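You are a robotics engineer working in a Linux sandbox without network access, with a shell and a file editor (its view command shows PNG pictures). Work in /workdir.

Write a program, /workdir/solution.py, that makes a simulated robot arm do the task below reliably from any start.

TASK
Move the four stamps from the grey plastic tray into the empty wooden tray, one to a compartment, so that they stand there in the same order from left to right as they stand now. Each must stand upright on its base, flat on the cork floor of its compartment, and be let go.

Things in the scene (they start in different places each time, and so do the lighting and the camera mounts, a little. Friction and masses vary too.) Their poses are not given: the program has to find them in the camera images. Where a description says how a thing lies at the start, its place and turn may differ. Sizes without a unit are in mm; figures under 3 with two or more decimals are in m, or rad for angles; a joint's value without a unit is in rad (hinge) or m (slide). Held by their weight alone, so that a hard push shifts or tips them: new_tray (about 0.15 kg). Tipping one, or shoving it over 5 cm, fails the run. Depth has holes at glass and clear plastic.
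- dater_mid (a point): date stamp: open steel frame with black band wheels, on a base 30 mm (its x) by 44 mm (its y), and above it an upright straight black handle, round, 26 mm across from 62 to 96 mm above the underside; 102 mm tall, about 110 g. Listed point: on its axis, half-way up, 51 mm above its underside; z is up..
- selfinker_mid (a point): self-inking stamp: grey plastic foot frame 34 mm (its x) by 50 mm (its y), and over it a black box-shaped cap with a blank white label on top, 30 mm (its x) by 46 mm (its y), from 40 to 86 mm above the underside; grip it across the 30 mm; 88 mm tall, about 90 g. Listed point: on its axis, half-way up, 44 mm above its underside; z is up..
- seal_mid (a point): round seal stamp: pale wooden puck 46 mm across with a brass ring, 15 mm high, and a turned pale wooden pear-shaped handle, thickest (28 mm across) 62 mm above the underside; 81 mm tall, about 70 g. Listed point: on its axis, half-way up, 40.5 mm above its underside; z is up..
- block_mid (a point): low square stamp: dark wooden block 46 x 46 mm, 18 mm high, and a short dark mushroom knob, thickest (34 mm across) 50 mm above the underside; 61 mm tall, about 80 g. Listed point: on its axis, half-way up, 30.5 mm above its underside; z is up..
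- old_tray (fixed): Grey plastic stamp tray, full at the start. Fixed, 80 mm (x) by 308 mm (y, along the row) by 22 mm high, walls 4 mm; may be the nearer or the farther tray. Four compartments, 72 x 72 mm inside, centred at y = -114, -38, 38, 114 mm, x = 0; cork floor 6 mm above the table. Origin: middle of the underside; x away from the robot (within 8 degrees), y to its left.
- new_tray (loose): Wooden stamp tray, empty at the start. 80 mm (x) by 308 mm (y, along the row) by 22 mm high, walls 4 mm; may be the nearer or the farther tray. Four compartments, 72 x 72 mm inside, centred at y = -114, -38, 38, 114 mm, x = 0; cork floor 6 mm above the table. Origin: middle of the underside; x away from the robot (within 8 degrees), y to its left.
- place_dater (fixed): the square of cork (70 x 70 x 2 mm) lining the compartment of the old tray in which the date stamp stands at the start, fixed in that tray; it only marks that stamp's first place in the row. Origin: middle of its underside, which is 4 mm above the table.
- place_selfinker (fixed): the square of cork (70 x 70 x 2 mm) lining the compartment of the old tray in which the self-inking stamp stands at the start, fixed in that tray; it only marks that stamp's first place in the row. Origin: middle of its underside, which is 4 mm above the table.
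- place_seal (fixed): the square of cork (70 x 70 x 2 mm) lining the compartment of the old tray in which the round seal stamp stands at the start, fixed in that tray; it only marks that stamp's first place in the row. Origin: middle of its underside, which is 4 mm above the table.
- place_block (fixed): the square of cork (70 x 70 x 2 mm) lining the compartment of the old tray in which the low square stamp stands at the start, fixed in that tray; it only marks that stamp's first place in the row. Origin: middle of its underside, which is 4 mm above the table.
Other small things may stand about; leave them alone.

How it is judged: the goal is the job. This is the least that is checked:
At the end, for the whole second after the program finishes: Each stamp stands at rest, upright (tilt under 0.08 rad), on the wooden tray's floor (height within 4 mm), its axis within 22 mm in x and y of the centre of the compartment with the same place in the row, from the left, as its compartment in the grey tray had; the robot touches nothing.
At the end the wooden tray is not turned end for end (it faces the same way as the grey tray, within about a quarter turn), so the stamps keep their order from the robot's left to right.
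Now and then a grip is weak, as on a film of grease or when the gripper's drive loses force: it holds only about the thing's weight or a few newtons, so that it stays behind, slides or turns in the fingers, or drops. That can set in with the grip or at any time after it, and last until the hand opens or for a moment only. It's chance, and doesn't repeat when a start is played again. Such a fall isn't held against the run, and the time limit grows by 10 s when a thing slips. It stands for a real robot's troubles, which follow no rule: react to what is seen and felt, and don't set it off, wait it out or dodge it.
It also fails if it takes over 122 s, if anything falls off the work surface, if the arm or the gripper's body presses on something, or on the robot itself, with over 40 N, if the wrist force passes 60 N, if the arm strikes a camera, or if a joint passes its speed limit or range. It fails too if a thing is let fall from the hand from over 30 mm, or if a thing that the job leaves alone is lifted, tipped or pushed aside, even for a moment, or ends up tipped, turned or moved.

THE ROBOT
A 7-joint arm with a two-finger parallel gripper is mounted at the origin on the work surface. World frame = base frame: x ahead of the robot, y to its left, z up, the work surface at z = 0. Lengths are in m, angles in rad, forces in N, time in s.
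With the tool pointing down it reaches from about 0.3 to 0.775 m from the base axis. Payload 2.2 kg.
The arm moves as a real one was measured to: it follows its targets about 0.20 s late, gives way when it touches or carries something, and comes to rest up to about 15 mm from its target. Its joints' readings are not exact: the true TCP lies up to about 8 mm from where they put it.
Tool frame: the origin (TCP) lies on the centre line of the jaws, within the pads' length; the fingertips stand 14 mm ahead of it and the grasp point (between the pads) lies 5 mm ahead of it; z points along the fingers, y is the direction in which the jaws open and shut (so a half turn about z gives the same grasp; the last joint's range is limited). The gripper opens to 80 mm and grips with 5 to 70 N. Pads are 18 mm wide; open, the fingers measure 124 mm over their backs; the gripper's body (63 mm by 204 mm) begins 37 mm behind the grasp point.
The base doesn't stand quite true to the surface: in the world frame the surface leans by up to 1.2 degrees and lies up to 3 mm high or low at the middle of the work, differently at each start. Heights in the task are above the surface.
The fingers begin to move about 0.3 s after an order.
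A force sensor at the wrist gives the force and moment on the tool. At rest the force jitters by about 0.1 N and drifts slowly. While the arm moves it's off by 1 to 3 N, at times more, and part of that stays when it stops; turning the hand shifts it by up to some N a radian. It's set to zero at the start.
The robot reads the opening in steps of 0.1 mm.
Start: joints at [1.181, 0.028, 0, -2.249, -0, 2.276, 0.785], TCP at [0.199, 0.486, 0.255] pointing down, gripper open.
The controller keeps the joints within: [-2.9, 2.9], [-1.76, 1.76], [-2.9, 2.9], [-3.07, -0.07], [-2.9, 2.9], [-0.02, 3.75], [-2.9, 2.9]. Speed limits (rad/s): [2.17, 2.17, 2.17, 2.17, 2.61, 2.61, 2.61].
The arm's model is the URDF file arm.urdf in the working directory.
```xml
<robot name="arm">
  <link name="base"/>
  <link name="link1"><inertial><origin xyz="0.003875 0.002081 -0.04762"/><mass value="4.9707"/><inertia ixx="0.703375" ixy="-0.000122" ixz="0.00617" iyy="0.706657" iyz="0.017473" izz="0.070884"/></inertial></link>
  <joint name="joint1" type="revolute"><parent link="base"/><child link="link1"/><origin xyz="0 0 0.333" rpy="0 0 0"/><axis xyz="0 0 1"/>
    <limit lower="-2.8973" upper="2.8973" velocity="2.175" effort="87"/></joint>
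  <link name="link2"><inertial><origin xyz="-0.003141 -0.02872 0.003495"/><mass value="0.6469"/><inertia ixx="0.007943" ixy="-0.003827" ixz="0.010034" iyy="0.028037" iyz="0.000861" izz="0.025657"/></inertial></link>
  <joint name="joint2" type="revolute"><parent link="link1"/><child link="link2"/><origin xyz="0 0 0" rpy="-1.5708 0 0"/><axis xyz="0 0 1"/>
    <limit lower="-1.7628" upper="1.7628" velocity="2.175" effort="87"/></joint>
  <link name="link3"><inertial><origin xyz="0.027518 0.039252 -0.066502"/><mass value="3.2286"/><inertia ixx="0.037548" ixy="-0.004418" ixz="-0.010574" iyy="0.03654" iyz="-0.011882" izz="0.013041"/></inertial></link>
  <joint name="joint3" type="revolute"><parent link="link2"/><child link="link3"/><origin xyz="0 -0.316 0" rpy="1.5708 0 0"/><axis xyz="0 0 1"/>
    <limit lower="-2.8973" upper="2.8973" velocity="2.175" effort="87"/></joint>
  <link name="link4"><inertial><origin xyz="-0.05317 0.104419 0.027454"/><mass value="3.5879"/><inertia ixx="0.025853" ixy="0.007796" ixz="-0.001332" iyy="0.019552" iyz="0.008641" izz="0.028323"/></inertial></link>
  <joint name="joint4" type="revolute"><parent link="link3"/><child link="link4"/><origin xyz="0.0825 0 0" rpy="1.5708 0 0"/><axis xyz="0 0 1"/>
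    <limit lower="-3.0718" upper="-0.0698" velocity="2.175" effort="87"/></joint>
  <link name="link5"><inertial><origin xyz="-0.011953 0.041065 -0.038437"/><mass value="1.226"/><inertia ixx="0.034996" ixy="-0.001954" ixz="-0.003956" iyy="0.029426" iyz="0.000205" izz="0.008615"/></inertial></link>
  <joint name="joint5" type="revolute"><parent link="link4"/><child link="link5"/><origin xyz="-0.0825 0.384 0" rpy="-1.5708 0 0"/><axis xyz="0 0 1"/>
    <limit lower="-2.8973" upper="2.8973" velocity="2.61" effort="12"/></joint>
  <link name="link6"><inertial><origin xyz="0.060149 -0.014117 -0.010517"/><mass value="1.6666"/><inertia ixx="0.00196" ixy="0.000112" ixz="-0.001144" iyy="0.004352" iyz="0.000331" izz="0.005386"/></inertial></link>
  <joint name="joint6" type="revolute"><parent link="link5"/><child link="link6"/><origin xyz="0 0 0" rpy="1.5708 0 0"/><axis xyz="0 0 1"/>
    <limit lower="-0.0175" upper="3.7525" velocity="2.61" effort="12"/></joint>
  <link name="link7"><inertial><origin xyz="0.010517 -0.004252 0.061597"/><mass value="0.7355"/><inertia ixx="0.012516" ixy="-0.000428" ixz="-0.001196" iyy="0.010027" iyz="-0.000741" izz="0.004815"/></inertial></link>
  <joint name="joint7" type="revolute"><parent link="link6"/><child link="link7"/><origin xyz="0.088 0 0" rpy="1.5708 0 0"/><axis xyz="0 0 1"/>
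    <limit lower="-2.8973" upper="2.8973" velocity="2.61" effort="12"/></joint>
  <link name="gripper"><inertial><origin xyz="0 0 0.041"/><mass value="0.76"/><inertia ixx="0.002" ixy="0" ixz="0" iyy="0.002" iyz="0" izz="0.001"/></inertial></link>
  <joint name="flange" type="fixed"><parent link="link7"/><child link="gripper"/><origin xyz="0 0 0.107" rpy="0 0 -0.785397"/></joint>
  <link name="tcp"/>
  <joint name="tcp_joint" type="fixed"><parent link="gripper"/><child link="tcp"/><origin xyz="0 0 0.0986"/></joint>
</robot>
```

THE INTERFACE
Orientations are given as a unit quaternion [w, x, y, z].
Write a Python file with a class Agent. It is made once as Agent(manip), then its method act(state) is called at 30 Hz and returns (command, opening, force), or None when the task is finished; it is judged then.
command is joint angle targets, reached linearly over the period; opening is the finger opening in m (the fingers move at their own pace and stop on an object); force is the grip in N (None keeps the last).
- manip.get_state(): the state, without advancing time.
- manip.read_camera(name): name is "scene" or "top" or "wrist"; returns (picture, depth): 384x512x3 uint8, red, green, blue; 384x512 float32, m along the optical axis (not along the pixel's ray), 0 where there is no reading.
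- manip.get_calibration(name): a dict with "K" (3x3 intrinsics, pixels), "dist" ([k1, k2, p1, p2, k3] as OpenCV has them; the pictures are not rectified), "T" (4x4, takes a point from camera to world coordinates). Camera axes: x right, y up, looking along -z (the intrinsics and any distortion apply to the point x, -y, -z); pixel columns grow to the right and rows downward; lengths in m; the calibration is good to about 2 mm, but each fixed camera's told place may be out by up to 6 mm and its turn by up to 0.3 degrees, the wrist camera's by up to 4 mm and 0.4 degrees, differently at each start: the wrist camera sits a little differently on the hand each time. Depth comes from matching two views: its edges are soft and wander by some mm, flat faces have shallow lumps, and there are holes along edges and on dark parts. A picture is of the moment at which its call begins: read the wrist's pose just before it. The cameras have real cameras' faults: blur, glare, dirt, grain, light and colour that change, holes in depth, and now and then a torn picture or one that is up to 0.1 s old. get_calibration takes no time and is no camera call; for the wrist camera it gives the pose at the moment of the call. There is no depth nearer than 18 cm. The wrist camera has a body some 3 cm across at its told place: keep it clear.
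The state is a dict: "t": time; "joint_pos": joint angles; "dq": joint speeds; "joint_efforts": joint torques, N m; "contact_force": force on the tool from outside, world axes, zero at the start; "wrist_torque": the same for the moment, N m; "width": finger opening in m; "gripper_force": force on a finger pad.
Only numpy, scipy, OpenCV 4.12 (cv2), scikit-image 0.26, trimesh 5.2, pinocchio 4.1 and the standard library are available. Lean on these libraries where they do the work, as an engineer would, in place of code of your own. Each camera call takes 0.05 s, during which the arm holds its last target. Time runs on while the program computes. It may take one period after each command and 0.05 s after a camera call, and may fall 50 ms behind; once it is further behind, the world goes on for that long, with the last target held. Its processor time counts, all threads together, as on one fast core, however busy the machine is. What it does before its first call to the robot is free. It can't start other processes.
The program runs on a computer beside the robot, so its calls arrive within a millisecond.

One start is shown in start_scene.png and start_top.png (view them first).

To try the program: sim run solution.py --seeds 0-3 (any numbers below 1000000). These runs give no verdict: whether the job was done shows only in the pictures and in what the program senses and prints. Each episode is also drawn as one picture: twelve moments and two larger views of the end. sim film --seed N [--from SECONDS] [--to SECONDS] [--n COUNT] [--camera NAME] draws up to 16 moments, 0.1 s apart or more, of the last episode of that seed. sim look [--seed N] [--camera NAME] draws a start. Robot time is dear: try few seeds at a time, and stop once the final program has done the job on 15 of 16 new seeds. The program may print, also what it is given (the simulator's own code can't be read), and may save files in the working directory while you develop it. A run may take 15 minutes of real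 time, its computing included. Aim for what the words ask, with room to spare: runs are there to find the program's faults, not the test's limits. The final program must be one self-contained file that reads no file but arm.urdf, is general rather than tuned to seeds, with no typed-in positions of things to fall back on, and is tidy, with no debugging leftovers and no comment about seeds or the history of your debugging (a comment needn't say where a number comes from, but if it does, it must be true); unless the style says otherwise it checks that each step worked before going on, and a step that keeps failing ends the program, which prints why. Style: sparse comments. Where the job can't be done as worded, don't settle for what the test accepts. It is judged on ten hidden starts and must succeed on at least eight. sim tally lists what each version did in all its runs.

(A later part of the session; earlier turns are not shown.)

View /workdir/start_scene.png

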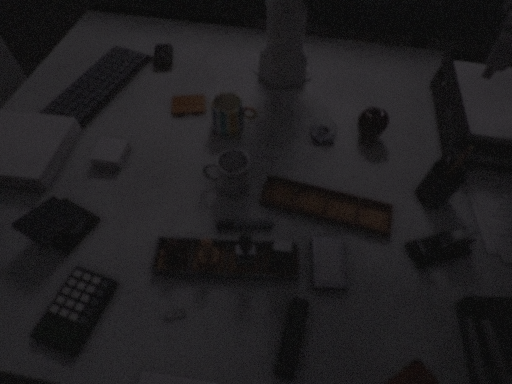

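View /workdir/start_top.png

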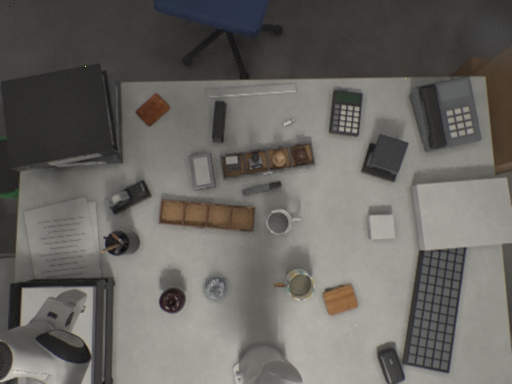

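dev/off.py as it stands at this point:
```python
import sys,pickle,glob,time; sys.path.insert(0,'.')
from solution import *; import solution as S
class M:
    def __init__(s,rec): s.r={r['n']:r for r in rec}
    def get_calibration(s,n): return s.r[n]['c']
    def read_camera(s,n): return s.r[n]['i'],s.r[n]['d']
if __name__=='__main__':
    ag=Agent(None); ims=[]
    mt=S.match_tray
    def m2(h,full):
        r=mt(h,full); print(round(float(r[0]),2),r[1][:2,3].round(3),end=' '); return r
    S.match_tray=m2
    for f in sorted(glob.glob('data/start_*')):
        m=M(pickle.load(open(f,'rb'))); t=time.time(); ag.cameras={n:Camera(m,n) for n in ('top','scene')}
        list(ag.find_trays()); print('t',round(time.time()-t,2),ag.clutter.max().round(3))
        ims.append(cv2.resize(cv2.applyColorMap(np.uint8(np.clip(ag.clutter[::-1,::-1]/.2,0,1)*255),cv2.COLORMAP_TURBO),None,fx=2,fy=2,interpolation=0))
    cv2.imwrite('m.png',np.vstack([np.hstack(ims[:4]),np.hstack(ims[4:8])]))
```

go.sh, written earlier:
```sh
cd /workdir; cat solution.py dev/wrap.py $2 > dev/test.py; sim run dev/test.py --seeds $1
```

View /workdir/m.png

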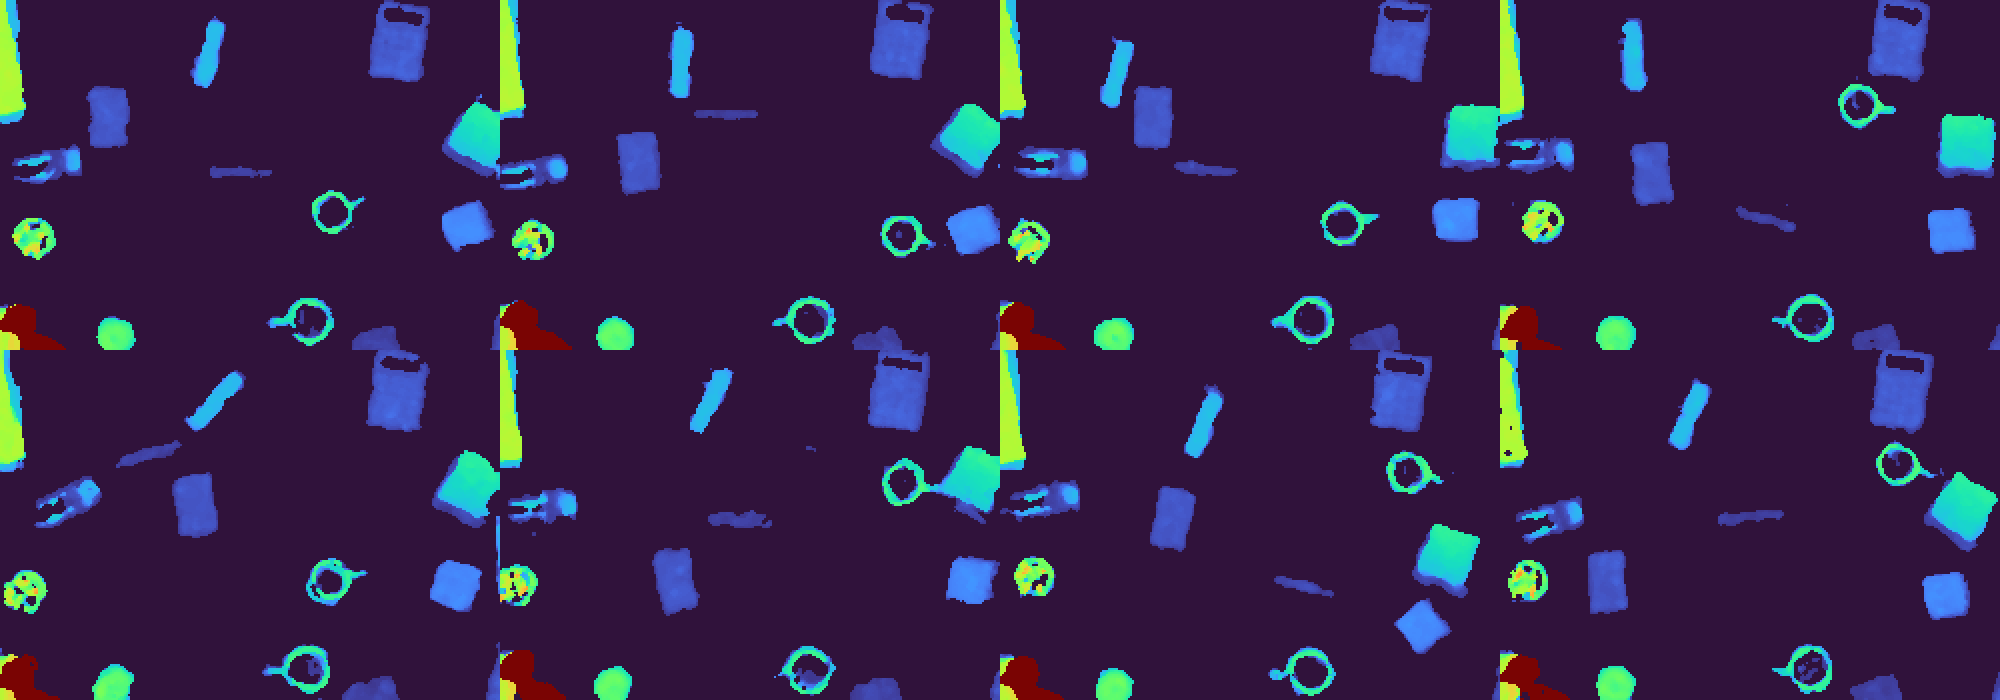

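```bash
cd /workdir; time bash dev/go.sh 0-1
```

```text
seed 0: ran (57.98 s)
  peaks (forces smoothed over 0.04 s; joint_speed as a share of its limit): {'wrist_N': 5.24, 'joint_speed': 0.66}
  printed:
    [6.6] trays [ 0.488 -0.069] [ 0.659 -0.004] coarse err [-2.  7.] [-9. 10.] cam [ 3.5 -0.9  0. ] ['squa', 'self', 'seal', 'date']
    [8.7] look squa moved [ 3.1 -0.1  0. ] tilt 0.00 home [-145.2  -64.6   -0. ] yaw -0.33 tray moved [-1.3  8.7]
    [8.7] carry lift 0.030 yaw 76
    [16.6] down err [-1.8 -0.6 -0.4] w0 32.3 w 32.3
    [19.2] look squa moved [-1.4 -2.6  0. ] tilt 0.00 home [-6.8  2.5  0. ] yaw 0.14 tray moved [ 4.3 -4.7]
    [20.7] look self moved [-0.2 -2.8  0. ] tilt 0.00 home [-165.3  -63.1   -0. ] yaw -0.11 tray moved [-6.3  4.6]
    [20.7] carry lift 0.030 yaw 88
    [28.7] down err [-1.8  0.3 -0.5] w0 29.9 w 29.9
    [31.2] look self moved [-1.9 -1.   0. ] tilt 0.00 home [-5.4  4.9 -0. ] yaw 0.02 tray moved [ 3.6 -5.5]
    [32.7] look seal moved [-2.4 -0.5  0. ] tilt 0.00 home [-179.5  -61.6   -0. ] yaw -0.31 tray moved [-6.9  5.2]
    [32.7] carry lift 0.030 yaw 95
    [41.4] down err [-1.9  0.2  0.1] w0 26.4 w 26.4
    [44.0] look seal moved [-1.   0.1  0. ] tilt 0.00 home [-4.8  6.4 -0. ] yaw -0.26 tray moved [ 4.4 -5.9]
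    [45.5] look date moved [-4.9 -1.2  0. ] tilt 0.00 home [-187.2  -54.    -0. ] yaw -0.11 tray moved [-7.2  4.8]
    [45.5] carry lift 0.030 yaw 88
    [54.2] down err [-1.9  0.3  1.5] w0 25.0 w 25.0
    [56.7] look date moved [-3.3  0.1 -0. ] tilt 0.00 home [-7.4  6.3 -0. ] yaw -0.00 tray moved [ 4.6 -5.6]
    All four stamps stand in the wooden tray at 56.7 s.
    dump 921485
seed 1: ran (50.05 s)
  peaks (forces smoothed over 0.04 s; joint_speed as a share of its limit): {'wrist_N': 9.39, 'joint_speed': 0.58}
  printed:
    [8.1] trays [ 0.621 -0.118] [0.451 0.058] coarse err [-7. 12.] [-9.  8.] cam [3.4 2.  0. ] ['seal', 'squa', 'date', 'self']
    [9.3] look seal moved [2.  1.5 0. ] tilt 0.00 home [ 160.5 -164.8   -0. ] yaw 0.35 tray moved [-3.8 -5.3]
    [9.3] carry lift 0.030 yaw 90
    [18.1] down err [0.8 0.2 3.3] w0 26.4 w 26.4
    [20.7] look seal moved [1.7 1.3 0. ] tilt 0.00 home [-2.8 -6.4 -0. ] yaw 0.49 tray moved [3.7 7.7]
    [23.4] look squa moved [-0.4 -1.   0. ] tilt 0.00 home [ 172.  -174.2   -0. ] yaw 0.30 tray moved [-6.  -8.8]
    [23.4] carry lift 0.030 yaw 106
    [32.3] down err [ 0.4 -0.1  3.3] w0 32.3 w 32.3
    [34.9] look squa moved [1.7 1.8 0. ] tilt 0.00 home [-3.1 -6.8  0. ] yaw -0.00 tray moved [5.  8.6]
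    [37.6] look date moved [-3.1 -1.6  0. ] tilt 0.00 home [ 181.4 -174.6   -0. ] yaw 0.31 tray moved [-9.7 -9.8]
    [37.6] carry lift 0.030 yaw 108
    [46.1] down err [-0.2  0.5  4.3] w0 25.0 w 25.0
    Stopped at 48.8 s: the date stamp is lost
    dump 935236
seed 0 drawn, picture: /workdir/pics/film_11_0.png
seed 1 drawn, picture: /workdir/pics/film_11_1.png
2 run

real	2m8.133s
user	0m0.046s
sys	0m0.008s
```

```bash
cd /workdir; cat > dev/show.py <<'E'
import sys; sys.path.insert(0,'dev')
from off import *
d=pickle.load(open(f'data/run_{sys.argv[1]}.pkl','rb')); W=[r for r in d['rec'] if r['n']=='wrist']; arm=Arm()
def pts(r):
    P=Camera(M([r]),'wrist').cloud()+arm.forward(r['st']['joint_pos'])[:3,:3]@d['off']; T=fit_surface(P); return local(T,P),T
if __name__=='__main__':
  ims=[]
  for k in (eval(sys.argv[2]) if len(sys.argv)>2 else range(len(W))):
    r=W[k]; P,T=pts(r); print(k,round(r['st']['t'],1),arm.forward(r['st']['joint_pos'])[:3,3].round(3),T[:3,2].round(4),apply(T,[.55,0,0]).round(4),[(t[:2,3].round(4),round(yaw_of(t),3)) for n in ('old','new') if (t:=fit_tray(d[n],P,.015)) is not None])
    im=np.zeros((384,512,3),np.uint8); ij=np.int32((np.array([.76,.25])-P[:,:2])*1e3); m=((ij>=0)&(ij<(384,512))).all(1); o=np.argsort(P[m,2])
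    im[tuple(ij[m][o].T)]=cv2.applyColorMap(np.uint8(np.clip(P[m,2][o]/.05+.1,0,1)*255)[:,None],cv2.COLORMAP_TURBO)[:,0]
    i=r['i'][...,::-1].copy(); cv2.putText(i,'%d %.1f'%(k,r['st']['t']),(5,20),0,.6,(0,0,255),2)
    ims.append(np.hstack([i,im]))
  if len(ims)%2: ims.append(ims[0]*0)
  cv2.imwrite('m.png',np.vstack([np.hstack(ims[i:i+2]) for i in range(0,len(ims),2)]))
E
python dev/show.py 921485;  python dev/show.py 935236;python dev/show.py 935236 0,1,2,3,4,7,8,9 >/dev/null
```

View /workdir/m.png

```text
0 2.6 [0.649 0.006 0.307] [-9.8e-03 -1.0e-04  1.0e+00] [ 0.55   -0.      0.0048] [(array([ 0.4905, -0.0758]), np.float64(-0.118)), (array([ 0.6584, -0.0031]), np.float64(0.08))]
1 4.2 [ 0.461 -0.057  0.265] [-0.0091 -0.0049  0.9999] [ 0.55   -0.      0.0052] [(array([ 0.488 , -0.0688]), np.float64(-0.115)), (array([0.6515, 0.0119]), np.float64(0.059))]
2 6.5 [ 0.464 -0.059  0.263] [-4.8e-03  7.0e-04  1.0e+00] [0.55   0.     0.0045] [(array([ 0.4868, -0.0687]), np.float64(-0.114)), (array([0.6533, 0.0047]), np.float64(0.086))]
3 8.7 [0.51  0.042 0.23 ] [-7.e-03 -9.e-04  1.e+00] [ 0.55   -0.      0.0058] [(array([ 0.4904, -0.0688]), np.float64(-0.113)), (array([0.6572, 0.0049]), np.float64(0.085))]
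4 19.1 [0.645 0.12  0.234] [-0.0092  0.0018  1.    ] [0.55   0.     0.0062] [(array([ 0.4939, -0.0726]), np.float64(-0.118)), (array([6.615e-01, 1.000e-04]), np.float64(0.074))]
5 20.6 [ 0.491 -0.029  0.23 ] [-5.7e-03  7.0e-04  1.0e+00] [0.55  0.    0.005] [(array([ 0.488 , -0.0692]), np.float64(-0.112)), (array([0.6552, 0.0048]), np.float64(0.081))]
6 31.1 [0.65  0.043 0.233] [-0.0074  0.0033  1.    ] [0.55   0.     0.0054] [(array([ 0.4915, -0.0736]), np.float64(-0.117)), (array([ 0.6588, -0.0008]), np.float64(0.076))]
7 32.6 [ 0.483 -0.107  0.23 ] [-0.0036  0.002   1.    ] [0.55   0.     0.0038] [(array([ 0.485 , -0.0696]), np.float64(-0.117)), (array([0.6519, 0.0044]), np.float64(0.082))]
8 43.9 [ 0.653 -0.033  0.232] [-0.0058  0.0051  1.    ] [0.55   0.     0.0044] [(array([ 0.4891, -0.0746]), np.float64(-0.118)), (array([ 0.6563, -0.0015]), np.float64(0.079))]
9 45.4 [ 0.481 -0.177  0.23 ] [-0.0018  0.0037  1.    ] [0.55   0.     0.0026] [(array([ 0.4823, -0.0701]), np.float64(-0.113)), (array([0.6491, 0.0033]), np.float64(0.081))]
10 56.6 [ 0.657 -0.108  0.23 ] [-0.004   0.0066  1.    ] [0.55   0.     0.0032] [(array([ 0.4867, -0.0753]), np.float64(-0.116)), (array([ 0.6536, -0.0023]), np.float64(0.081))]
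0 2.3 [0.44  0.067 0.307] [0.0058 0.0079 1.    ] [ 0.55   -0.      0.0029] [(array([0.4506, 0.0577]), np.float64(-0.005))]
1 4.0 [ 0.598 -0.106  0.26 ] [0.0094 0.0165 0.9998] [ 5.5e-01 -0.0e+00  3.0e-04] [(array([ 0.621 , -0.1188]), np.float64(0.147)), (array([0.4447, 0.0497]), np.float64(-0.005))]
2 4.8 [ 0.586 -0.105  0.272] [0.0094 0.0162 0.9998] [ 5.5e-01 -0.0e+00  3.0e-04] [(array([ 0.6212, -0.1183]), np.float64(0.145)), (array([0.4447, 0.0506]), np.float64(-0.009))]
3 5.8 [ 0.575 -0.106  0.282] [0.0095 0.0157 0.9998] [ 5.5e-01 -0.0e+00  3.0e-04] [(array([ 0.6212, -0.1185]), np.float64(0.148)), (array([0.4446, 0.0506]), np.float64(-0.006))]
4 8.0 [ 0.577 -0.107  0.282] [0.008  0.0182 0.9998] [ 5.5e-01 -0.0e+00 -2.0e-04] [(array([ 0.6194, -0.1187]), np.float64(0.146)), (array([0.4444, 0.0513]), np.float64(-0.015))]
5 9.2 [0.611 0.002 0.224] [0.0053 0.0162 0.9999] [ 0.55   -0.      0.0013] [(array([0.4471, 0.0527]), np.float64(-0.007))]
6 20.6 [0.448 0.17  0.226] [0.0035 0.0081 1.    ] [ 0.55   -0.      0.0042] [(array([ 0.627 , -0.1085]), np.float64(0.143)), (array([0.4508, 0.0604]), np.float64(-0.014))]
7 23.4 [ 0.618 -0.084  0.224] [0.0071 0.0184 0.9998] [ 5.5e-01 -0.0e+00  1.0e-04] [(array([ 0.6203, -0.1188]), np.float64(0.146)), (array([0.4448, 0.0516]), np.float64(-0.014))]
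8 34.8 [0.446 0.094 0.226] [0.0046 0.0094 0.9999] [ 0.55   -0.      0.0036] [(array([ 0.6248, -0.109 ]), np.float64(0.144)), (array([0.4498, 0.0602]), np.float64(-0.011))]
9 37.5 [ 0.628 -0.158  0.224] [0.009  0.0203 0.9998] [ 5.5e-01 -1.0e-04 -1.3e-03] [(array([ 0.6175, -0.1198]), np.float64(0.144)), (array([0.44  , 0.0504]), np.float64(0.009))]
10 48.5 [0.441 0.016 0.225] [0.006  0.0111 0.9999] [ 0.55   -0.      0.0028] [(array([ 0.6221, -0.1099]), np.float64(0.145)), (array([0.4474, 0.06  ]), np.float64(-0.007))]
11 48.6 [0.441 0.016 0.225] [0.0059 0.0113 0.9999] [ 0.55   -0.      0.0029] [(array([ 0.622, -0.11 ]), np.float64(0.145)), (array([0.4474, 0.0601]), np.float64(-0.005))]
12 48.7 [0.441 0.016 0.225] [0.0059 0.0112 0.9999] [ 0.55   -0.      0.0028] [(array([ 0.6222, -0.11  ]), np.float64(0.146)), (array([0.4477, 0.0599]), np.float64(-0.008))]
```

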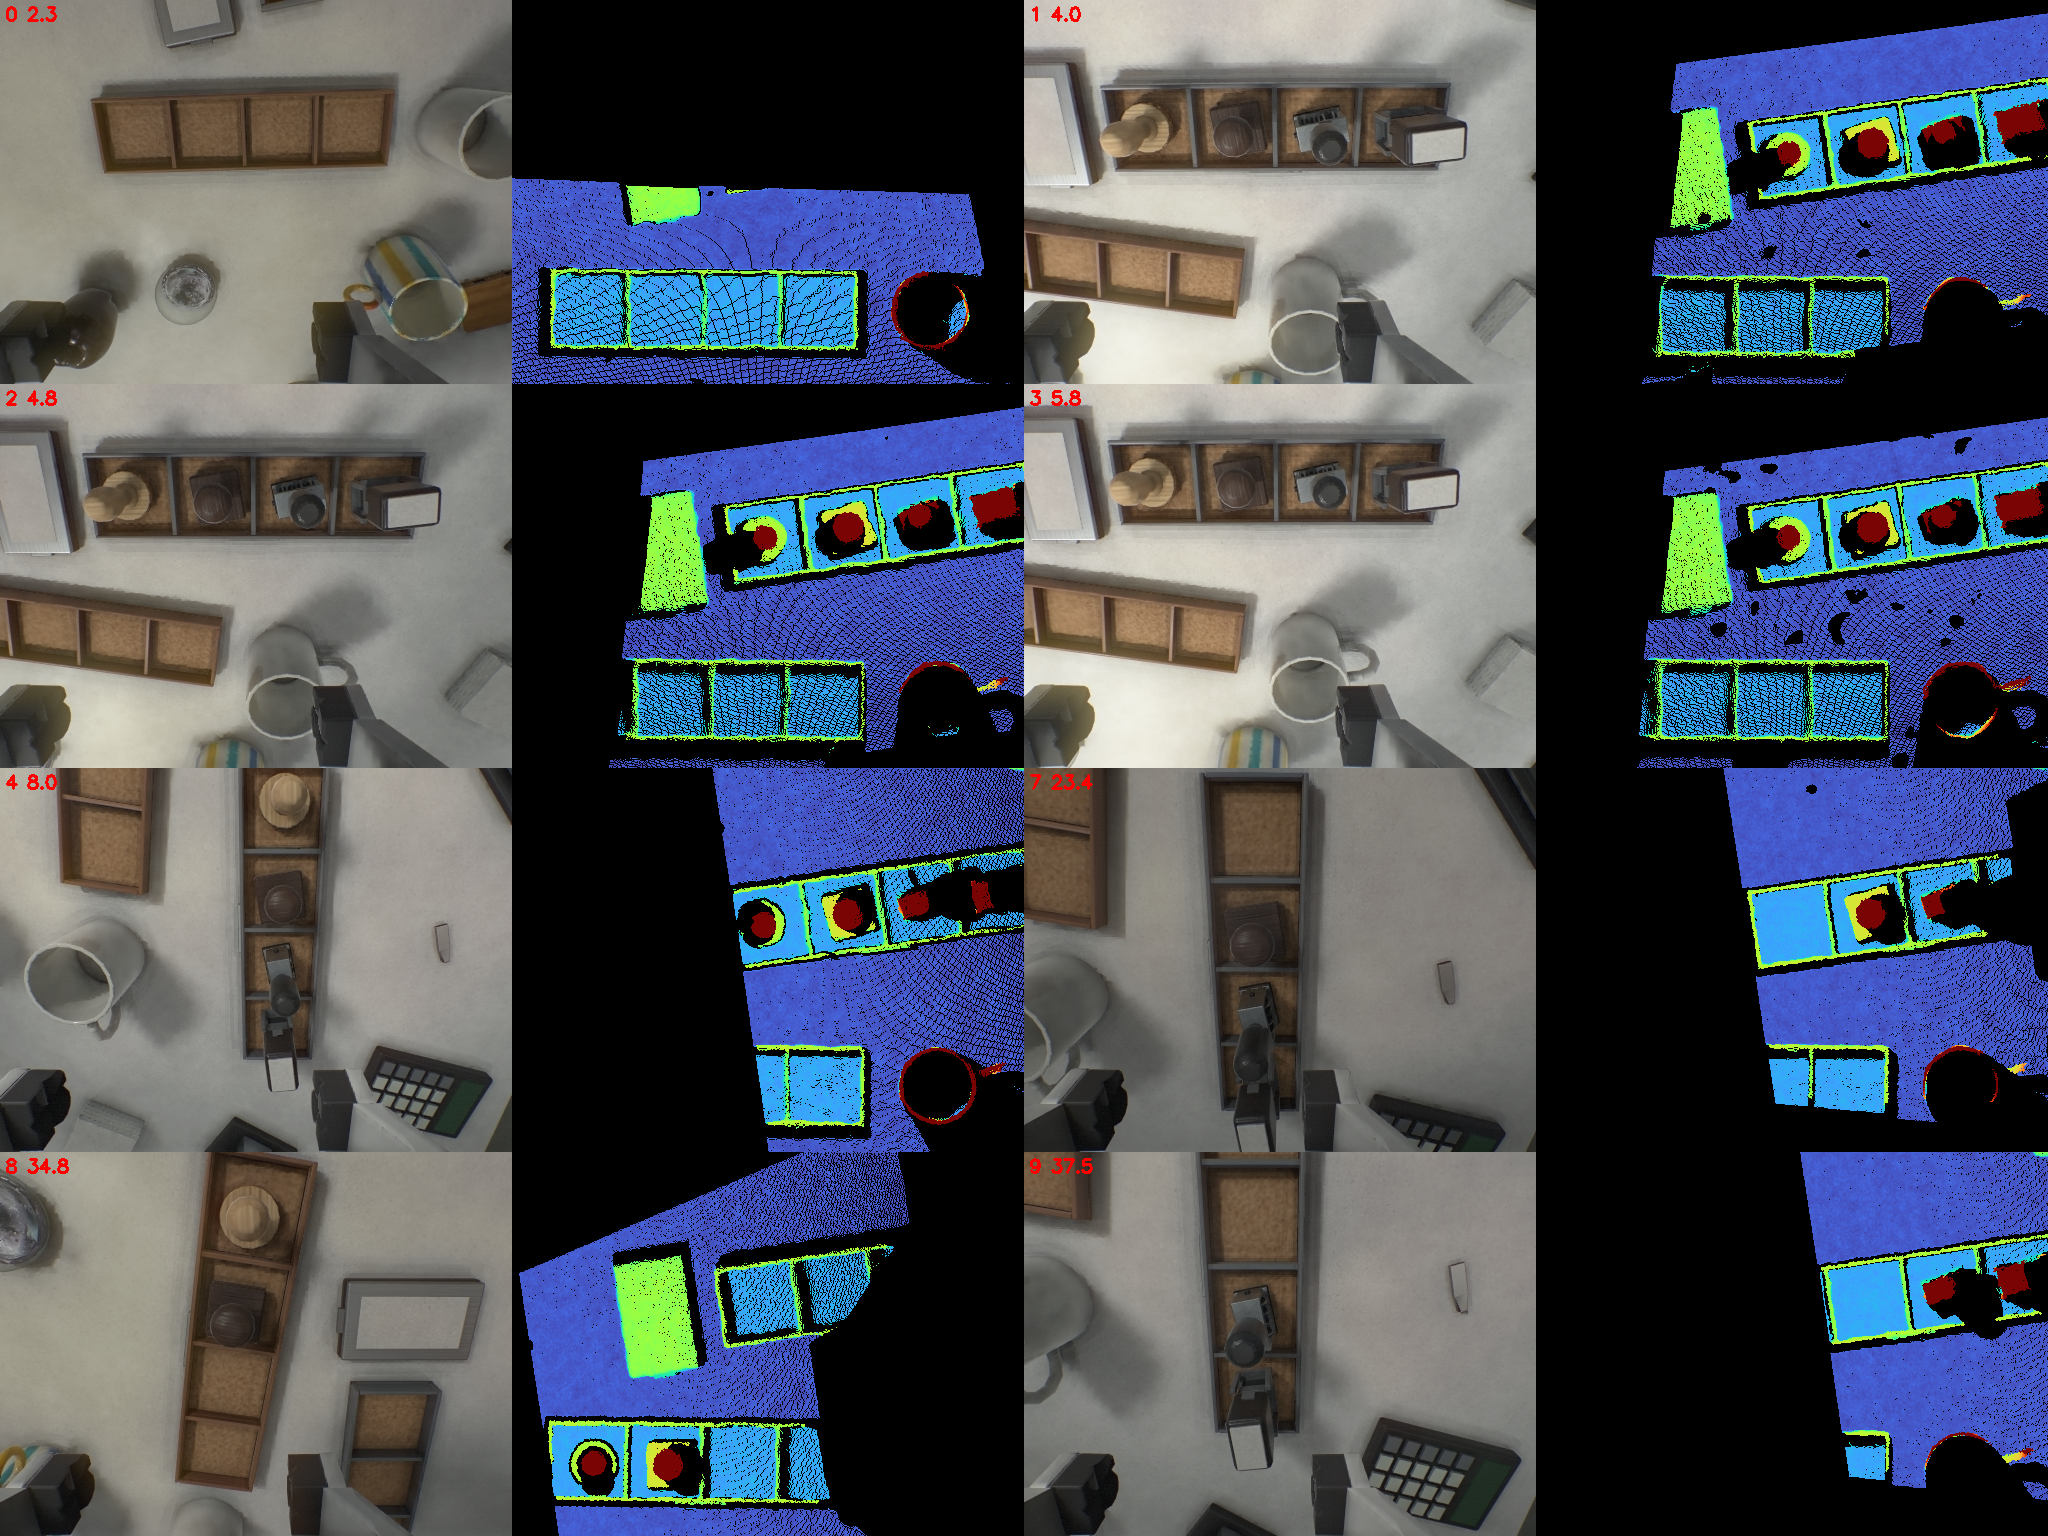

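```bash
cd /workdir; cat > dev/e.py <<'E'
import sys; sys.path.insert(0,'dev')
from show import *
sh=make_shapes(); ims=[]
for k,c in eval(sys.argv[2]):
    P,T=pts(W[k]); P=P[(P[:,2]>.014)]; 
    if c is None: c=d['snaps'][-1][4][2][2][:2,3] if k<10 else arm.forward(W[k]['st']['joint_pos'])[:2,3]
    P=P[np.linalg.norm(P[:,:2]-c,axis=1)<.032]; Q=thin(P,400)
    top=P[P[:,2]>np.percentile(P[:,2],95)-.008].mean(0)
    for y in (0,.3):
        T,s=sh[0].fit(upright(*top[:2],FLOOR,y),Q,(0,1,5)); F,s2=sh[0].fit(T,Q,range(6)); print(k,len(P),top.round(3),T[:3,3].round(4),round(yaw_of(T),2),round(s,2),'free',F[:3,3].round(4),round(tilt_of(F),3),round(s2,2))
    L=local(T,P); row=[]
    for a,b in ((0,2),(1,2),(0,1)):
        im=np.full((460,250,3),255,np.uint8); o=440 if b==2 else 230
        for p in sh[0].skin: cv2.circle(im,(int(125+4000*p[a]),int(o-4000*p[b])),1,(200,200,200))
        for p in L: cv2.circle(im,(int(125+4000*p[a]),int(o-4000*p[b])),1,(0,0,200))
        row.append(im)
    ims.append(np.hstack(row+[cv2.resize(W[k]['i'][...,::-1],(613,460))]))
cv2.imwrite('m.png',np.vstack(ims))
E
python dev/e.py 935236 "[(1,None),(9,None),(10,None)]"
```

View /workdir/m.png

```text
1 1336 [ 0.628 -0.157  0.106] [ 0.6269 -0.1603  0.006 ] 0.35 0.95 free [ 0.6275 -0.1581  0.0057] 0.028 0.96
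1 1336 [ 0.628 -0.157  0.106] [ 0.6269 -0.1603  0.006 ] 0.35 0.95 free [ 0.6275 -0.1581  0.0057] 0.028 0.96
9 1805 [ 0.624 -0.157  0.106] [ 0.6233 -0.1606  0.006 ] 0.32 0.96 free [ 0.6236 -0.1583  0.0057] 0.028 0.97
9 1805 [ 0.624 -0.157  0.106] [ 0.6233 -0.1606  0.006 ] 0.32 0.96 free [ 0.6236 -0.1583  0.0057] 0.028 0.97
10 1902 [0.439 0.019 0.106] [0.4401 0.0158 0.006 ] 0.11 0.95 free [0.4368 0.0172 0.0058] 0.042 0.95
10 1902 [0.439 0.019 0.106] [0.4401 0.0158 0.006 ] 0.11 0.95 free [0.4368 0.0172 0.0058] 0.042 0.95
```

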